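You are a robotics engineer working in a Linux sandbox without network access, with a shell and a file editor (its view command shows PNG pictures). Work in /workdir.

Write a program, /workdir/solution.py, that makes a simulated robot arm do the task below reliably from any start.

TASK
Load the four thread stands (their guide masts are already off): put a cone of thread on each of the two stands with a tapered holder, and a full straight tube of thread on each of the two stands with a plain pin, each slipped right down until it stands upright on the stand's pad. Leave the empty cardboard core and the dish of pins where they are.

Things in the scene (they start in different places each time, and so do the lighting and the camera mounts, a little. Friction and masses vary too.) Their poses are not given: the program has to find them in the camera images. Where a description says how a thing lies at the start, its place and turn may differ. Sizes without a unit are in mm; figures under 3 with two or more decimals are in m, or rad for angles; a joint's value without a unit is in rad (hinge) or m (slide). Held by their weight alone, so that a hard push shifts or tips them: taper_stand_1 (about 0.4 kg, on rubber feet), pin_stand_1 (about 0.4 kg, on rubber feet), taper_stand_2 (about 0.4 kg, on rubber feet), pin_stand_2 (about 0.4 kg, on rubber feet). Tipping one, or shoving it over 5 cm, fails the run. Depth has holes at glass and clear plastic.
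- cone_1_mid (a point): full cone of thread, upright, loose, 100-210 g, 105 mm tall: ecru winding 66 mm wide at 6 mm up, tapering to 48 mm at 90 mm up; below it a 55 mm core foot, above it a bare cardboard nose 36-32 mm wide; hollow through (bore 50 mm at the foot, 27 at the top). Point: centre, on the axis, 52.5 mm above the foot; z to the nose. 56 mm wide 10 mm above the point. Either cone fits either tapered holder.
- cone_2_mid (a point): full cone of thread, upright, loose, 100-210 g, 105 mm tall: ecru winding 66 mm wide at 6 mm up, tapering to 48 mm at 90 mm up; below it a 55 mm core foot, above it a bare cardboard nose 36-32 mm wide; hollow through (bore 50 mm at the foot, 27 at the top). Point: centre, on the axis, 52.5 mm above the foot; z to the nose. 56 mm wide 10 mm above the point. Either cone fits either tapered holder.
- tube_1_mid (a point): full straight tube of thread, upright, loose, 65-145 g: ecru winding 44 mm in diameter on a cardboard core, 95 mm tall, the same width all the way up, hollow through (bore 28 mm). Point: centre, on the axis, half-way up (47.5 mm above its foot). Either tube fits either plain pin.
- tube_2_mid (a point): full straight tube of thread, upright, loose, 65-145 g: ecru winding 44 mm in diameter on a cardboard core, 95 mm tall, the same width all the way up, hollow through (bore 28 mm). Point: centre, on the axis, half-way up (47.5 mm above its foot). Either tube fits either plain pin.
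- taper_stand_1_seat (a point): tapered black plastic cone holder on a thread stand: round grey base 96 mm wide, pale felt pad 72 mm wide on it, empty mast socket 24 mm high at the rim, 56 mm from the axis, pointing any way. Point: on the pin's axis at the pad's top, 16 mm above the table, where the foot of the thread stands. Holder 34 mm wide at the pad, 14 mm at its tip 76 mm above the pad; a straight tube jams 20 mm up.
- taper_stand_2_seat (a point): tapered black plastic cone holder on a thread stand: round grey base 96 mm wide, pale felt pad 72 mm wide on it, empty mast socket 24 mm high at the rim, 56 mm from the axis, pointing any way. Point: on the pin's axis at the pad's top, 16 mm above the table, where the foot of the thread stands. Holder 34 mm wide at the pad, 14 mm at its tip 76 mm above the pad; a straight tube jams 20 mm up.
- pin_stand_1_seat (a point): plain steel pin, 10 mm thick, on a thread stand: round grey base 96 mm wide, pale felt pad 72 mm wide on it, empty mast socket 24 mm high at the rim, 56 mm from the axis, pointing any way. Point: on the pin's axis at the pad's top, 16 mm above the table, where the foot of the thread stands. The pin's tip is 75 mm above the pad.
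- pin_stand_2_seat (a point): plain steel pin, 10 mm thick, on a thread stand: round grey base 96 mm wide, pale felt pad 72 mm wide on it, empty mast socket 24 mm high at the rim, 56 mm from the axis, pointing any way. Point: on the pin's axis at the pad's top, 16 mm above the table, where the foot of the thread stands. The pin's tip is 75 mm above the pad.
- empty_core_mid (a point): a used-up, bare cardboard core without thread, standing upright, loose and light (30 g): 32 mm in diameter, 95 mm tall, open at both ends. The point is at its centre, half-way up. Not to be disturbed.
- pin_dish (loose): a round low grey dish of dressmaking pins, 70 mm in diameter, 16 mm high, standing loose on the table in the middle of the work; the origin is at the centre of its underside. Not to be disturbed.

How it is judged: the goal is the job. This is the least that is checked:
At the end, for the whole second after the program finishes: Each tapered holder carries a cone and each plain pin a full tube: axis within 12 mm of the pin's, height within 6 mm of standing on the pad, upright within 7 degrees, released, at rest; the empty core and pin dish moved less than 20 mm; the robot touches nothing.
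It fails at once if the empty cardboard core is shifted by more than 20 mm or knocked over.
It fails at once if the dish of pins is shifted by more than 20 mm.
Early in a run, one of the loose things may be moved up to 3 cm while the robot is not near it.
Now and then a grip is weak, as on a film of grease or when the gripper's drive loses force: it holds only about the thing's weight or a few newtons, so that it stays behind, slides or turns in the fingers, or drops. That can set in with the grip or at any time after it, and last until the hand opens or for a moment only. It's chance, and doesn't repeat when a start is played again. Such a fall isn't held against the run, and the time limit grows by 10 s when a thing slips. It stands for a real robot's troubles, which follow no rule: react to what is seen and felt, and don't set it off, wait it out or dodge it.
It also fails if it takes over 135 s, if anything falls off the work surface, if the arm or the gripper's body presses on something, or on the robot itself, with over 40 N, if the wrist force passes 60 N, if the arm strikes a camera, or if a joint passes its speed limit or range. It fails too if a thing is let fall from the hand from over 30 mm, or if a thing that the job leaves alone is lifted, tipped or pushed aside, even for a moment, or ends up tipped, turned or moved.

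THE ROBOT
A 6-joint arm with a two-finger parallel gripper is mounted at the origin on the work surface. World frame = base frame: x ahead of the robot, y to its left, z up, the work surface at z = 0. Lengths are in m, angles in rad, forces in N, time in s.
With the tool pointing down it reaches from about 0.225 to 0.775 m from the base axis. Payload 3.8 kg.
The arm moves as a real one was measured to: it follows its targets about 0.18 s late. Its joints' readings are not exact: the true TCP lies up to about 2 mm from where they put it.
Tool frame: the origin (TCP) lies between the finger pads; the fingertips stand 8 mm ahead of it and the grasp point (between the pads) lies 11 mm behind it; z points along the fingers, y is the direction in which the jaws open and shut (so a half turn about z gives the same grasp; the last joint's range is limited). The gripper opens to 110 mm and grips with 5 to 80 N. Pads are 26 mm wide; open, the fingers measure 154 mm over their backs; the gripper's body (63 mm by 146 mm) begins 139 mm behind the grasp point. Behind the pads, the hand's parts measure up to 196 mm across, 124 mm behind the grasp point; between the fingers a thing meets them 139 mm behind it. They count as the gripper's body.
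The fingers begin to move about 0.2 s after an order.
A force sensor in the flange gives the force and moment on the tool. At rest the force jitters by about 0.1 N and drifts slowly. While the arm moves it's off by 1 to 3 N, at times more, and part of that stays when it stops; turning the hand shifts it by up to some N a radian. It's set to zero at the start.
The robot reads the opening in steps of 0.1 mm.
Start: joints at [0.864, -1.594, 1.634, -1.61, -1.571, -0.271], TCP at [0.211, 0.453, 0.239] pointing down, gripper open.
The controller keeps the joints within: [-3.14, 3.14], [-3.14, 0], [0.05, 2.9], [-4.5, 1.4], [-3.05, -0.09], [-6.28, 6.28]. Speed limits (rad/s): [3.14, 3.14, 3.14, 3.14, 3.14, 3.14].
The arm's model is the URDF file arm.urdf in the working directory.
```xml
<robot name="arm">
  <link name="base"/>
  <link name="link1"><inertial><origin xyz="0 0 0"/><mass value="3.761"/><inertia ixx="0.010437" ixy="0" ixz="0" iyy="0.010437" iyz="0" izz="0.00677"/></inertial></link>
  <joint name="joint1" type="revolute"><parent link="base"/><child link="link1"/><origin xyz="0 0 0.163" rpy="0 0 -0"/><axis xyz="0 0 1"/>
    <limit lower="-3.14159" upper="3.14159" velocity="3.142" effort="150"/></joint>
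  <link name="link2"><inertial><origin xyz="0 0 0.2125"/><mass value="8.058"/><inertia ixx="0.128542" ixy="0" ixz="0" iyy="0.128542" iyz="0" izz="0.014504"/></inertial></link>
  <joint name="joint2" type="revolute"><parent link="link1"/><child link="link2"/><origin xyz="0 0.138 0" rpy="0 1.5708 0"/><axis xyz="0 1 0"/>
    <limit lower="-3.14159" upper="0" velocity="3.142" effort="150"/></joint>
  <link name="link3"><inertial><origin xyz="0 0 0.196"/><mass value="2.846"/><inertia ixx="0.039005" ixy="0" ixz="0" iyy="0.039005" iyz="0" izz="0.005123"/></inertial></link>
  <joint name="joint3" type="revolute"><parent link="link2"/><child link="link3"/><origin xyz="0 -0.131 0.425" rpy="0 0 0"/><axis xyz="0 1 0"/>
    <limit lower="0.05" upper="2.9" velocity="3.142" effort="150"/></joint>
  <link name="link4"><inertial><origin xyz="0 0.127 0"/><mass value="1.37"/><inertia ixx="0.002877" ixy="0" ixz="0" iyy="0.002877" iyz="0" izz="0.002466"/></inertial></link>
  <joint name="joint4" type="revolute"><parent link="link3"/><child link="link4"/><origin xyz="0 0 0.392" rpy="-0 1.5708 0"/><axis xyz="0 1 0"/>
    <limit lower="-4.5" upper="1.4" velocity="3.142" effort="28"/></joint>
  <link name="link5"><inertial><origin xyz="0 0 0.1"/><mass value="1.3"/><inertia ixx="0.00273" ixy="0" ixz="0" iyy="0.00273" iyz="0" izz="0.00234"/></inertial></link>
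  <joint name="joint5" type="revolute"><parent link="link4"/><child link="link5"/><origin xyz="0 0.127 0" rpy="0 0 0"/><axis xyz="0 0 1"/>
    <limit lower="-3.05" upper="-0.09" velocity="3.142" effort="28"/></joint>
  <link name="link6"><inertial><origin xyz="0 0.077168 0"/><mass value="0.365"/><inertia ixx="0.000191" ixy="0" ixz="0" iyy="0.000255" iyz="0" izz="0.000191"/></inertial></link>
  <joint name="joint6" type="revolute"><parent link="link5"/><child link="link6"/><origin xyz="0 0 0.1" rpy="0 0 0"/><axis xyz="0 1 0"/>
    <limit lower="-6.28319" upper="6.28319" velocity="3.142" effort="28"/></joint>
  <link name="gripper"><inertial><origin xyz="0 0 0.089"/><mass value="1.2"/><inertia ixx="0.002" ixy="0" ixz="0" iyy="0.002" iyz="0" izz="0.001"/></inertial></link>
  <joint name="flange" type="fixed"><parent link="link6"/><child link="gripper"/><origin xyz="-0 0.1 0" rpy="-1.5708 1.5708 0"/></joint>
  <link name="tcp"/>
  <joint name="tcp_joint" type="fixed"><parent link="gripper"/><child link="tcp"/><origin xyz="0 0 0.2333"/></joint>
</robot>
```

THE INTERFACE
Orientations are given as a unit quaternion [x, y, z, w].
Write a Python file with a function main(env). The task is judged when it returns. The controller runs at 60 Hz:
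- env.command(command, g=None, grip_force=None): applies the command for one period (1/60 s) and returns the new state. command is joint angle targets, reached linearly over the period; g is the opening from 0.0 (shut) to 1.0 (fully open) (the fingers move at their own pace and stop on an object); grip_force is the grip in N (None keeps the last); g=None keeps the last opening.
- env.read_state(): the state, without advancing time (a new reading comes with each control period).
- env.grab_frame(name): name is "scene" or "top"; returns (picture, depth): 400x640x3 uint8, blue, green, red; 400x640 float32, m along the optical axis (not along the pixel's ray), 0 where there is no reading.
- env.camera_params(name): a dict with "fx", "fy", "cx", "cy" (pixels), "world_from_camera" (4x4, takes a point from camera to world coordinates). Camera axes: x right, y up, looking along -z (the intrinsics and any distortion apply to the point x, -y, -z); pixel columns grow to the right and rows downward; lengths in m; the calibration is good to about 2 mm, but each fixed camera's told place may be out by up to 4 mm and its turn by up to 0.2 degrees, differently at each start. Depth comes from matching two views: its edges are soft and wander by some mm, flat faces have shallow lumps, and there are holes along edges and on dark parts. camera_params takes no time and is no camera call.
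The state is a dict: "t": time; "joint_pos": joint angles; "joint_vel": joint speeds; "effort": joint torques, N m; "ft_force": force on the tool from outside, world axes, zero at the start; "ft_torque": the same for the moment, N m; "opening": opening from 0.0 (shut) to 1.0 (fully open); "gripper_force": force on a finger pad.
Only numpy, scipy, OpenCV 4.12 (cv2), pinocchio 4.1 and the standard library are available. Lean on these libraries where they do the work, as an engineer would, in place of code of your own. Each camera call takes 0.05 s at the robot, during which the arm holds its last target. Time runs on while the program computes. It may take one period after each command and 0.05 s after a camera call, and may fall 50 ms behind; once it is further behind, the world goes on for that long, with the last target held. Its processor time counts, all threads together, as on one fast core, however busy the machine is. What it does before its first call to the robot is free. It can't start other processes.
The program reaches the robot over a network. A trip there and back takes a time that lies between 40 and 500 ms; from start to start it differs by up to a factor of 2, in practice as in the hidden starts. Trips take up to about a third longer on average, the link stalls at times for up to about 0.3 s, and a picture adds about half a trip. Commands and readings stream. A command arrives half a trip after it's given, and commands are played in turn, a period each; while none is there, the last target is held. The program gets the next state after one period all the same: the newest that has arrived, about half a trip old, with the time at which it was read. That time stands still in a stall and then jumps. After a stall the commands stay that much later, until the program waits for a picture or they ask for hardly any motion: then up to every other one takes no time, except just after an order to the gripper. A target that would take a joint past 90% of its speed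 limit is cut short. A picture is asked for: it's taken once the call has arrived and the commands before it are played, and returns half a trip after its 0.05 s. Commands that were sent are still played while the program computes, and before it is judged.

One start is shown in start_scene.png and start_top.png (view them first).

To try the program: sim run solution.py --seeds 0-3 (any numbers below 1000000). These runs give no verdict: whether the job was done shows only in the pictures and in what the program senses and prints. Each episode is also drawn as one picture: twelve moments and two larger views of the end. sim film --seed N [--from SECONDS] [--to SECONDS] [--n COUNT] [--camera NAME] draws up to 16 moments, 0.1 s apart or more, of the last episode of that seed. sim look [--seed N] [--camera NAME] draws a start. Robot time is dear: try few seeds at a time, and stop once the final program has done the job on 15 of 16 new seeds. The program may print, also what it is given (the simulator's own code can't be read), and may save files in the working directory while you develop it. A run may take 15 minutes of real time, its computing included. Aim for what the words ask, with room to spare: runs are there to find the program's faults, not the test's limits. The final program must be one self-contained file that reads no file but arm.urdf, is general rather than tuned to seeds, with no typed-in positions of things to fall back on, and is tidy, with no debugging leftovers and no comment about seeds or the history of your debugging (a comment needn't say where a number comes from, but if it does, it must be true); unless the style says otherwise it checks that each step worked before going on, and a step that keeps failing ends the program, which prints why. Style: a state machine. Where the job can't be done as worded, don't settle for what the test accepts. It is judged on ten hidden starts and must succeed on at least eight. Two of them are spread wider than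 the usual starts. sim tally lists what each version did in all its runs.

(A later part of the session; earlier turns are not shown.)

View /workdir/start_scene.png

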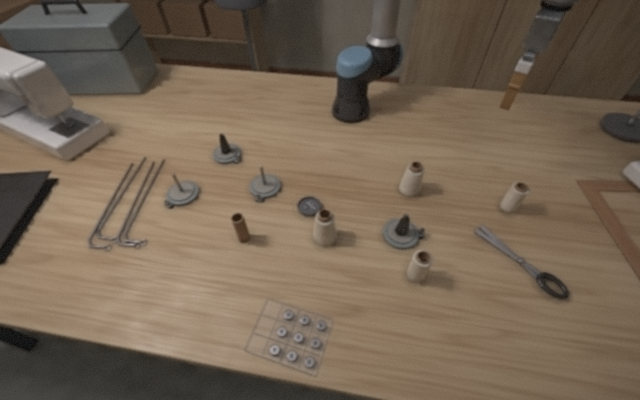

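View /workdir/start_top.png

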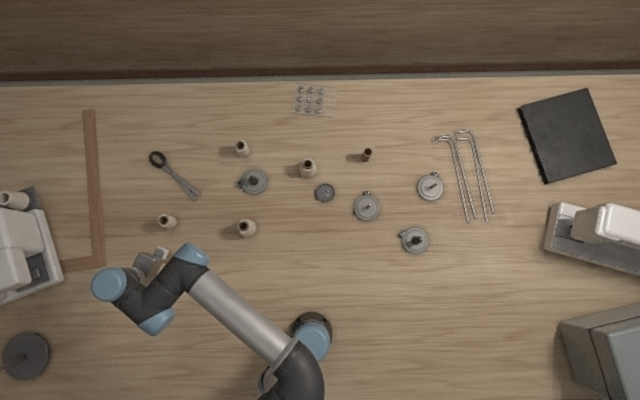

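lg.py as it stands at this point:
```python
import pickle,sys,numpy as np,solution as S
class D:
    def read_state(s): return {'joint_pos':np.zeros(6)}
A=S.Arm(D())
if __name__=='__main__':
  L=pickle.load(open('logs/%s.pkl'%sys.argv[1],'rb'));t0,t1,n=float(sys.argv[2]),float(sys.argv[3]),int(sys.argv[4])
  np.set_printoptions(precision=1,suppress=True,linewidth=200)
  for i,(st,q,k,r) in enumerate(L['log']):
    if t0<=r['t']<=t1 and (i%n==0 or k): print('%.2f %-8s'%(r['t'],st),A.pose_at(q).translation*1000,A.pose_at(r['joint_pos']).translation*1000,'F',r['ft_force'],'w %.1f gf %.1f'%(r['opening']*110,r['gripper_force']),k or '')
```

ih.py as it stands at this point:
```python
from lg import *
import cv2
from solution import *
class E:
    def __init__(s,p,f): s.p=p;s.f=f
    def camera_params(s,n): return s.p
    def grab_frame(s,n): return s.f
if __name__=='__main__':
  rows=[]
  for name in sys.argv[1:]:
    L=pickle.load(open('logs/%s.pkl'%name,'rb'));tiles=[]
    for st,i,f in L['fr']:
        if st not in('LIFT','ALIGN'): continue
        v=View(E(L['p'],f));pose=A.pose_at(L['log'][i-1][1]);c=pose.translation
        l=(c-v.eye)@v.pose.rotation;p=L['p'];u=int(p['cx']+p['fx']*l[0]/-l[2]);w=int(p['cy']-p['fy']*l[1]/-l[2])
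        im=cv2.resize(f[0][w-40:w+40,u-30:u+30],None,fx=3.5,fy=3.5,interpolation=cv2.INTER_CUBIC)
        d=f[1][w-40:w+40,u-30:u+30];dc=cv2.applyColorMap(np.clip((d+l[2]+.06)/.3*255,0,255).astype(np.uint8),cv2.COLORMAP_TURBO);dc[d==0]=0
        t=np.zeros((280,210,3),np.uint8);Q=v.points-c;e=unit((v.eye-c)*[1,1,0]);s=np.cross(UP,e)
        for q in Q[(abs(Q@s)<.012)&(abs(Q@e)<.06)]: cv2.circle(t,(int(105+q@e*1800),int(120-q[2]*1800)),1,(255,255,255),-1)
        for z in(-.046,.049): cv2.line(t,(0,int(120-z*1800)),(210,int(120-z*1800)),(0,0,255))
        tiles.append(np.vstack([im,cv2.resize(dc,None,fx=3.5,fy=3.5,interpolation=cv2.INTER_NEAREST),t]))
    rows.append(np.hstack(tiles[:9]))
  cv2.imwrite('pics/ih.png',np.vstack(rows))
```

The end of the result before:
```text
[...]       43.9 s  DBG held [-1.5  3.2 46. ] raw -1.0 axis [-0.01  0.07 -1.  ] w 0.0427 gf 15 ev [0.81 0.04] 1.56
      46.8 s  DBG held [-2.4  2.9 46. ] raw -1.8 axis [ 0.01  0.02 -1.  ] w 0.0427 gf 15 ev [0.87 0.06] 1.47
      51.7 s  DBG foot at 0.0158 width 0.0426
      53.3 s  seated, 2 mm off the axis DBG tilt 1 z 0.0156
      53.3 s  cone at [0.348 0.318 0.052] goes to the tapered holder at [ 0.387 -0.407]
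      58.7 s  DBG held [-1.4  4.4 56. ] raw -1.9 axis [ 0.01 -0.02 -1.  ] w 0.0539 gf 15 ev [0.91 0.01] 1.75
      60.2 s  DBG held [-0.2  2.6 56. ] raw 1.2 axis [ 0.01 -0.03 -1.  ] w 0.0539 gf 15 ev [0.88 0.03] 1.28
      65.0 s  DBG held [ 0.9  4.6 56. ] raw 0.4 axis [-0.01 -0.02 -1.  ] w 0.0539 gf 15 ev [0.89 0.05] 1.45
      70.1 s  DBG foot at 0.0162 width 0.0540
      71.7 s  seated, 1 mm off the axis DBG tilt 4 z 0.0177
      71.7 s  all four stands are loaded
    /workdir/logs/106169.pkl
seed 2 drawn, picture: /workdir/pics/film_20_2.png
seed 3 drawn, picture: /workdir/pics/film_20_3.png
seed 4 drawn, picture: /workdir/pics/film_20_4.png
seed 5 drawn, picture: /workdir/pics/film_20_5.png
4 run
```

```bash
cd /workdir; cat > pk.py <<'E'
from lg import *
for n in sys.argv[1:]:
    L=pickle.load(open('logs/%s.pkl'%n,'rb'))['log'];F=np.array([np.linalg.norm(l[3]['ft_force']) for l in L]);out=[]
    i=0
    while i<len(L):
        if F[i]>14:
            j=i+np.argmax(F[i:i+60]);out.append('%.1f %s %s'%(L[j][3]['t'],L[j][0],np.round(L[j][3]['ft_force'])));i+=60
        i+=1
    print(n,out)
E
python3 pk.py 107556 107473 107161 106169; python3 lg.py 107473 2.5 6 10;  python3 lg.py 106169 29.2 30.4 3; cat > q.py <<'E'
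from ih import *
L=pickle.load(open('logs/107473.pkl','rb'))
for st,i,f in L['fr'][:3]:
    v=View(E(L['p'],f));t=Thing(CONE,np.array([.515,-.214,0]),UP)
    P=v.points[(flat_distance(v.points,t.foot)<.07)&(v.points[:,2]<.14)&(v.points[:,2]>.02)]
    print(st,L['log'][max(i-1,0)][3]['t'],fit_freely(t,P).foot)
E
python3 q.py; sim film --seed 3 --from 2 --to 6.5 --n 16
```

```text
107556 ['18.2 INSERT [-6. -4. 25.]', '33.3 INSERT [-6.  3. 22.]', '47.7 INSERT [-5. -0. 17.]', '63.1 INSERT [-7.  0. 25.]']
107473 ['5.2 GRASP [-19.  20.  30.]', '14.0 INSERT [-7.  5. 23.]', '30.0 INSERT [-4. -3. 26.]', '44.7 INSERT [-4. -2. 22.]', '60.0 INSERT [-3.  5. 27.]']
107161 ['14.2 INSERT [-6.  5. 21.]', '29.5 INSERT [-5.  5. 21.]', '45.3 INSERT [-4.  7. 20.]', '63.4 INSERT [-3. 11. 25.]']
106169 ['14.1 INSERT [-6. -7. 21.]', '29.8 INSERT [-7. -3. 25.]', '51.4 INSERT [-6. -4. 22.]', '69.8 INSERT [-6.  3. 34.]']
2.62 APPROACH [ 514.7 -214.2  180. ] [ 511.4 -206.7  180.6] F [ 1.3 -1.  -1.5] w 86.7 gf 0.0 
2.80 APPROACH [ 514.7 -214.2  180. ] [ 514.2 -213.   180. ] F [ 0.5 -1.3 -0.8] w 86.7 gf 0.0 
3.14 GRASP    [ 514.6 -214.   180. ] [ 514.7 -214.2  180. ] F [ 0.3 -0.6 -0.8] w 86.7 gf 0.0 
3.26 GRASP    [ 514.4 -213.8  180. ] [ 514.7 -214.2  180. ] F [ 0.4 -0.7 -0.3] w 86.7 gf 0.0 {'g': np.float64(0.7883116883116883), 'grip_force': 15.0}
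3.30 GRASP    [ 514.4 -213.8  180. ] [ 514.7 -214.1  180. ] F [ 0.6 -0.7 -0.5] w 86.7 gf 0.0 
3.48 GRASP    [ 514.4 -213.8  176.3] [ 514.5 -213.9  180. ] F [ 0.6 -0.4 -0.7] w 86.7 gf 0.0 
3.64 GRASP    [ 514.4 -213.8  162.1] [ 514.5 -213.9  178.3] F [ 0.3 -0.9  0.1] w 86.7 gf 0.0 
3.81 GRASP    [ 514.4 -213.8  137.3] [ 514.6 -213.9  169.2] F [1.  0.1 0.6] w 86.7 gf 0.0 
3.98 GRASP    [ 514.4 -213.8  107.5] [ 514.7 -214.   149.7] F [ 0.2 -1.6  1.3] w 86.7 gf 0.0 
4.14 GRASP    [ 514.4 -213.8   80.5] [ 514.7 -214.   122.6] F [ 1.  -0.9 -1. ] w 86.7 gf 0.0 
4.31 GRASP    [ 514.4 -213.8   62.7] [ 514.6 -214.    94.4] F [ 0.8 -1.3 -0.3] w 86.7 gf 0.0 
4.47 GRASP    [ 514.4 -213.8   56.3] [ 514.4 -213.8   72.2] F [0.3 0.1 0. ] w 86.7 gf 0.0 
4.64 GRASP    [ 514.4 -213.8   56. ] [ 514.3 -213.8   60.1] F [-0.4  0.2 -0.5] w 86.7 gf 0.0 
4.81 GRASP    [ 514.4 -213.8   56. ] [ 514.4 -213.7   56.7] F [ 0.2 -0.2  0.1] w 86.7 gf 0.1 
4.87 GRASP    [ 514.4 -213.8   56. ] [ 514.4 -213.8   56.4] F [-0.2  0.2  0.4] w 86.7 gf 0.1 {'g': 0.0, 'grip_force': 15.0}
4.97 GRASP    [ 514.4 -213.8   56. ] [ 514.4 -213.8   56.1] F [-0.2 -0.1  0.3] w 86.7 gf 0.1 
5.13 GRASP    [ 514.4 -213.8   56. ] [ 514.4 -213.8   56. ] F [ 0.1 -0.5  0.2] w 86.7 gf 0.2 
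5.31 GRASP    [ 514.4 -213.8   56. ] [ 513.9 -213.    56.1] F [-3.9  3.3  6.2] w 53.1 gf 14.6 
5.47 GRASP    [ 514.4 -213.8   56. ] [ 514.6 -214.    56.3] F [ 0.5 -1.   2.6] w 53.1 gf 14.3 
5.63 LIFT     [ 514.4 -213.8   60.8] [ 514.6 -214.    56.3] F [ 0.8 -1.3  2.7] w 53.1 gf 14.3 
5.80 LIFT     [ 514.4 -213.8   76.2] [ 514.3 -213.7   57.7] F [ 0.5 -0.8 -2.8] w 53.1 gf 14.1 
5.97 LIFT     [ 514.4 -213.8   81. ] [ 514.3 -213.7   68.2] F [ 0.5  0.1 -1.6] w 53.1 gf 14.1 
29.21 INSERT   [481.4  -9.1  74.3] [481.3  -9.   78.2] F [-0.1 -6.8 -0.8] w 54.4 gf 14.8 
29.26 INSERT   [481.4  -9.1  73.3] [481.3  -9.   77.6] F [-0.8 -6.9 -0.9] w 54.4 gf 14.8 
29.30 INSERT   [481.4  -9.1  72.3] [481.3  -9.   77. ] F [-0.8 -7.  -0.8] w 54.4 gf 14.8 
29.36 INSERT   [481.4  -9.1  71.4] [481.3  -9.   76. ] F [-1.5 -7.3 -0.8] w 54.4 gf 14.8 
29.40 INSERT   [481.4  -9.1  70.5] [481.3  -9.   75.3] F [-0.5 -7.6 -1.2] w 54.4 gf 14.8 
29.45 INSERT   [481.4  -9.1  69.6] [481.3  -9.   74.4] F [-0.8 -7.3 -1.2] w 54.4 gf 14.8 
29.51 INSERT   [481.4  -9.1  68.9] [481.3  -9.   73.3] F [-0.4 -6.5 -1.1] w 54.4 gf 14.8 
29.55 INSERT   [481.4  -9.1  68.3] [481.3  -9.   72.5] F [-0.5 -7.2 -1.3] w 54.4 gf 14.8 
29.61 INSERT   [481.4  -9.1  67.8] [481.3  -9.   71.4] F [-1.5 -6.7  3.3] w 54.4 gf 15.1 
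29.66 INSERT   [481.4  -9.1  68.2] [481.6  -9.1  70.9] F [-3.1 -5.3 11.1] w 54.4 gf 15.5 
29.71 INSERT   [481.3  -9.1  69.6] [481.8  -9.   70.5] F [-4.9 -4.4 18.4] w 54.4 gf 15.9 
29.76 INSERT   [481.3  -9.   71.1] [482.   -9.   70.1] F [-6.3 -3.9 22.8] w 54.5 gf 16.1 
29.81 INSERT   [481.3  -9.   71.4] [482.2  -9.   69.9] F [-7.1 -3.3 25. ] w 54.5 gf 16.2 
29.86 INSERT   [481.3  -9.   71.4] [482.1  -9.   70. ] F [-5.3 -4.  20.7] w 54.5 gf 16.0 
29.91 INSERT   [481.3  -9.   71.4] [482.   -9.   70.4] F [-3.7 -5.  13.3] w 54.5 gf 15.6 
29.96 INSERT   [481.3  -9.   71.4] [481.8  -8.9  70.8] F [-1.7 -5.3  7.2] w 54.4 gf 15.3 
30.01 INSERT   [481.3  -9.   71.4] [481.6  -8.9  71. ] F [-1.1 -6.1  4.4] w 54.4 gf 15.1 
30.04 INSERT   [481.3  -9.   71.4] [481.5  -8.9  71.2] F [-0.9 -6.1  3.1] w 54.4 gf 15.1 
30.08 RELEASE  [481.3  -9.   71.4] [481.5  -8.9  71.3] F [-0.7 -5.8  2.5] w 54.4 gf 15.0 {'g': np.float64(0.7883116883116883), 'grip_force': 15.0}
30.10 RELEASE  [481.3  -9.   71.4] [481.4  -8.9  71.3] F [-0.7 -5.8  2.1] w 54.4 gf 15.0 
30.16 RELEASE  [481.3  -9.   71.4] [481.4  -8.9  71.4] F [-0.6 -6.3  1.1] w 54.4 gf 15.0 
30.20 RELEASE  [481.3  -9.   71.4] [481.4  -9.   71.4] F [-0.6 -6.3  0.7] w 54.4 gf 15.0 
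30.26 RELEASE  [481.3  -9.   71.4] [481.4  -8.9  71.4] F [-0.4 -6.4  1. ] w 54.4 gf 15.0 
30.31 RELEASE  [481.3  -9.   71.4] [481.4  -8.9  71.4] F [-0.4 -6.2  0.7] w 54.4 gf 15.0 
30.35 RELEASE  [481.3  -9.   71.4] [481.4  -8.9  71.4] F [-0.7 -6.3  0.6] w 54.4 gf 15.0 
SURVEY 0.3 [ 0.51419075 -0.21401572 -0.00184328]
APPROACH 2.8583 [ 0.51427464 -0.21472741 -0.00156017]
LIFT 6.2917 [ 0.50330446 -0.22376993  0.02382892]
picture: /workdir/pics/part_0_3.png
```

View /workdir/pics/part_0_3.png

```bash
cd /workdir; python3 lg.py 107473 5.1 5.45 1; python3 lg.py 106169 69.3 70.1 3; python3 ih.py 107473; cat > q.py <<'E'
from ih import *
L=pickle.load(open('logs/107473.pkl','rb'));ims=[]
for st,i,f in L['fr'][:4]: ims.append(cv2.resize(f[0][110:260,160:310],None,fx=3,fy=3,interpolation=cv2.INTER_CUBIC))
cv2.imwrite('pics/q.png',np.hstack(ims))
print(A.pose_at(L['log'][280][1]))
E
python3 q.py
```

View /workdir/pics/q.png

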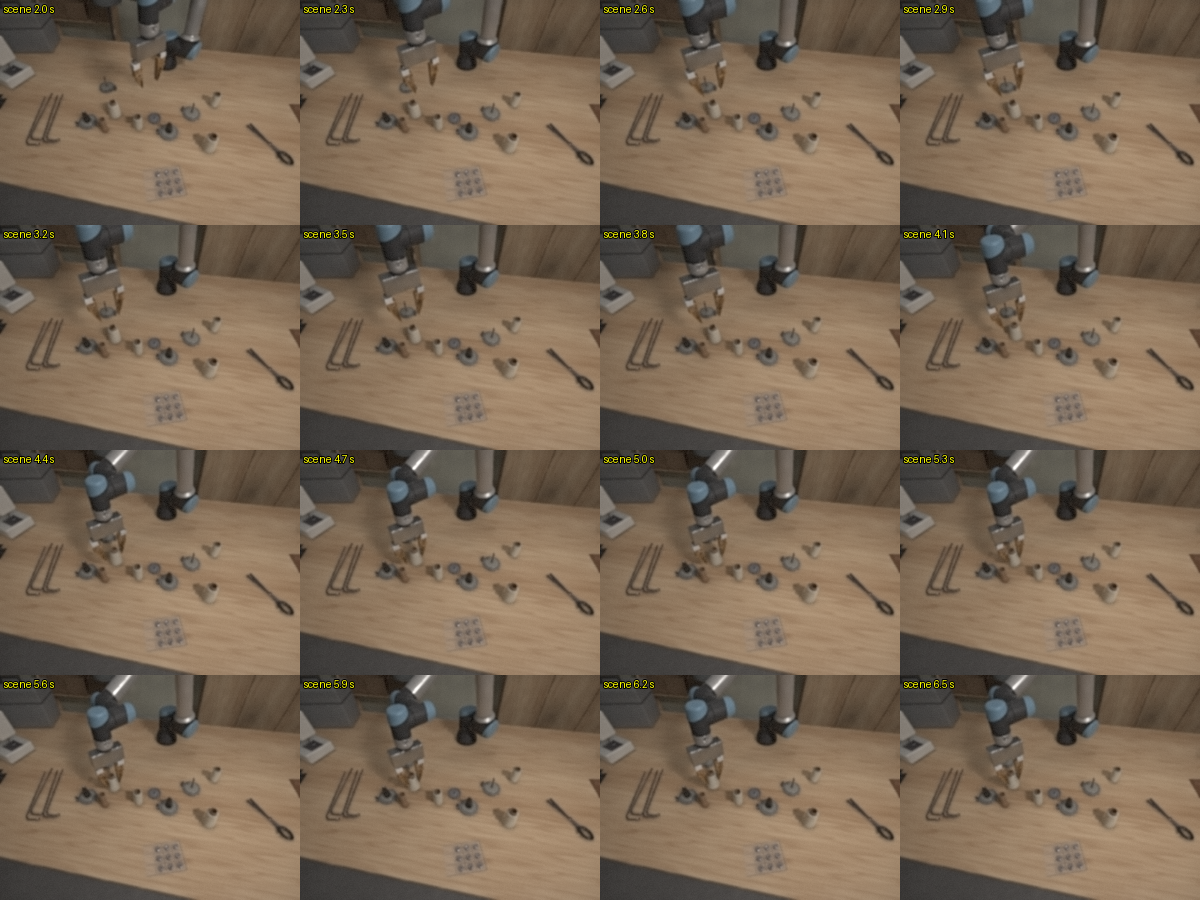

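```text
5.11 GRASP    [ 514.4 -213.8   56. ] [ 514.4 -213.8   56. ] F [-0.3 -0.6  0.4] w 86.7 gf 0.2 
5.12 GRASP    [ 514.4 -213.8   56. ] [ 514.4 -213.8   56. ] F [ 0.2 -0.   0.3] w 86.7 gf 0.2 
5.13 GRASP    [ 514.4 -213.8   56. ] [ 514.4 -213.8   56. ] F [ 0.1 -0.5  0.2] w 86.7 gf 0.2 
5.14 GRASP    [ 514.4 -213.8   56. ] [ 514.4 -213.8   56. ] F [-0.2 -0.2  0.6] w 86.2 gf 0.3 
5.17 GRASP    [ 514.4 -213.8   56. ] [ 514.3 -213.7   56. ] F [-1.2  1.2  0.9] w 82.0 gf 1.0 
5.19 GRASP    [ 514.4 -213.8   56. ] [ 514.3 -213.6   56. ] F [-2.6  2.8  3.8] w 75.2 gf 2.2 
5.21 GRASP    [ 514.4 -213.8   56. ] [ 514.2 -213.5   56. ] F [-5.4  4.9  6.9] w 69.8 gf 4.1 
5.22 GRASP    [ 514.4 -213.8   56. ] [ 514.1 -213.3   55.9] F [-9.5  9.2 14.2] w 64.0 gf 7.8 
5.23 GRASP    [ 514.4 -213.8   56. ] [ 514.  -213.2   55.9] F [-12.   12.4  17.2] w 61.0 gf 9.5 
5.25 GRASP    [ 514.4 -213.8   56. ] [ 513.7 -212.8   55.9] F [-19.2  19.5  30.2] w 54.8 gf 15.9 
5.28 GRASP    [ 514.4 -213.8   56. ] [ 513.6 -212.5   56. ] F [-7.6  7.8 11.7] w 53.1 gf 15.0 
5.29 GRASP    [ 514.4 -213.8   56. ] [ 513.7 -212.7   56. ] F [-5.3  5.2  8. ] w 53.1 gf 14.7 
5.31 GRASP    [ 514.4 -213.8   56. ] [ 513.9 -213.    56.1] F [-3.9  3.3  6.2] w 53.1 gf 14.6 
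5.33 GRASP    [ 514.4 -213.8   56. ] [ 514.  -213.2   56.1] F [-2.4  1.9  5.3] w 53.1 gf 14.5 
5.34 GRASP    [ 514.4 -213.8   56. ] [ 514.2 -213.4   56.2] F [-1.9  1.   4.2] w 53.1 gf 14.4 
5.36 GRASP    [ 514.4 -213.8   56. ] [ 514.3 -213.5   56.2] F [-0.6  0.2  3.7] w 53.1 gf 14.3 
5.38 GRASP    [ 514.4 -213.8   56. ] [ 514.4 -213.7   56.3] F [-0.3 -0.6  2.9] w 53.1 gf 14.3 
5.39 GRASP    [ 514.4 -213.8   56. ] [ 514.5 -213.8   56.3] F [-0.1 -0.8  3.1] w 53.1 gf 14.3 
5.40 GRASP    [ 514.4 -213.8   56. ] [ 514.5 -213.8   56.3] F [ 0.2 -0.9  3.1] w 53.1 gf 14.3 
5.42 GRASP    [ 514.4 -213.8   56. ] [ 514.6 -213.9   56.3] F [ 0.3 -1.2  2.7] w 53.1 gf 14.3 
5.44 GRASP    [ 514.4 -213.8   56. ] [ 514.6 -214.    56.3] F [ 0.5 -1.1  2.9] w 53.1 gf 14.3 
69.31 INSERT   [ 385.  -401.7   69.4] [ 385.  -401.6   75.8] F [-1.  -7.  -1.4] w 53.9 gf 14.8 
69.35 INSERT   [ 385.  -401.7   68.7] [ 385.  -401.6   75.1] F [-0.8 -7.3 -1.2] w 53.9 gf 14.8 
69.41 INSERT   [ 385.  -401.7   68.1] [ 385.  -401.6   74.1] F [-1.4 -7.7 -1.6] w 53.9 gf 14.8 
69.46 INSERT   [ 385.  -401.7   67.7] [ 385.  -401.6   73.2] F [-1.1 -7.3 -1.6] w 53.9 gf 14.8 
69.50 INSERT   [ 385.  -401.7   67.4] [ 385.  -401.6   72.4] F [-0.9 -7.4  1.4] w 53.9 gf 15.0 
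69.56 INSERT   [ 385.  -401.7   67.4] [ 385.1 -401.8   71.7] F [-2.2 -4.2  9.6] w 53.9 gf 15.4 
69.61 INSERT   [ 385.  -401.7   69. ] [ 385.2 -401.9   71.2] F [-3.2 -2.7 16.2] w 54.0 gf 15.8 
69.65 INSERT   [ 385.  -401.7   71.1] [ 385.3 -402.    70.9] F [-3.9 -1.  21.3] w 54.0 gf 16.0 
69.71 INSERT   [ 385.  -401.6   72.1] [ 385.4 -402.1   70.5] F [-5.2  0.8 27.7] w 54.0 gf 16.4 
69.75 INSERT   [ 385.  -401.6   72.2] [ 385.5 -402.2   70.3] F [-5.5  2.  31.2] w 54.0 gf 16.6 
69.81 INSERT   [ 385.  -401.6   72.2] [ 385.6 -402.3   70. ] F [-5.9  2.7 33.3] w 54.0 gf 16.7 
69.85 INSERT   [ 385.  -401.6   72.2] [ 385.6 -402.2   70.1] F [-5.4  2.1 31.5] w 54.0 gf 16.6 
69.91 INSERT   [ 385.  -401.6   72.2] [ 385.5 -402.1   70.6] F [-4.2 -1.2 21.1] w 54.0 gf 16.1 
69.96 INSERT   [ 385.  -401.6   72.2] [ 385.4 -402.    71.2] F [-2.5 -3.6 12.5] w 54.0 gf 15.6 
70.01 INSERT   [ 385.  -401.6   72.2] [ 385.2 -401.9   71.6] F [-2.3 -4.2  7.8] w 54.0 gf 15.3 
70.05 INSERT   [ 385.  -401.6   72.2] [ 385.2 -401.8   71.8] F [-2.2 -5.1  6.1] w 54.0 gf 15.2 
70.10 RELEASE  [ 385.  -401.6   72.2] [ 385.1 -401.7   72. ] F [-1.8 -5.7  3.5] w 54.0 gf 15.1 {'g': np.float64(0.7883116883116883), 'grip_force': 15.0}
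  R =
   -0.707107    -0.707107  4.93118e-17
   -0.707107     0.707107  2.02635e-16
-3.18691e-16  3.19486e-16           -1
  p =    0.5144 -0.213797     0.056
```

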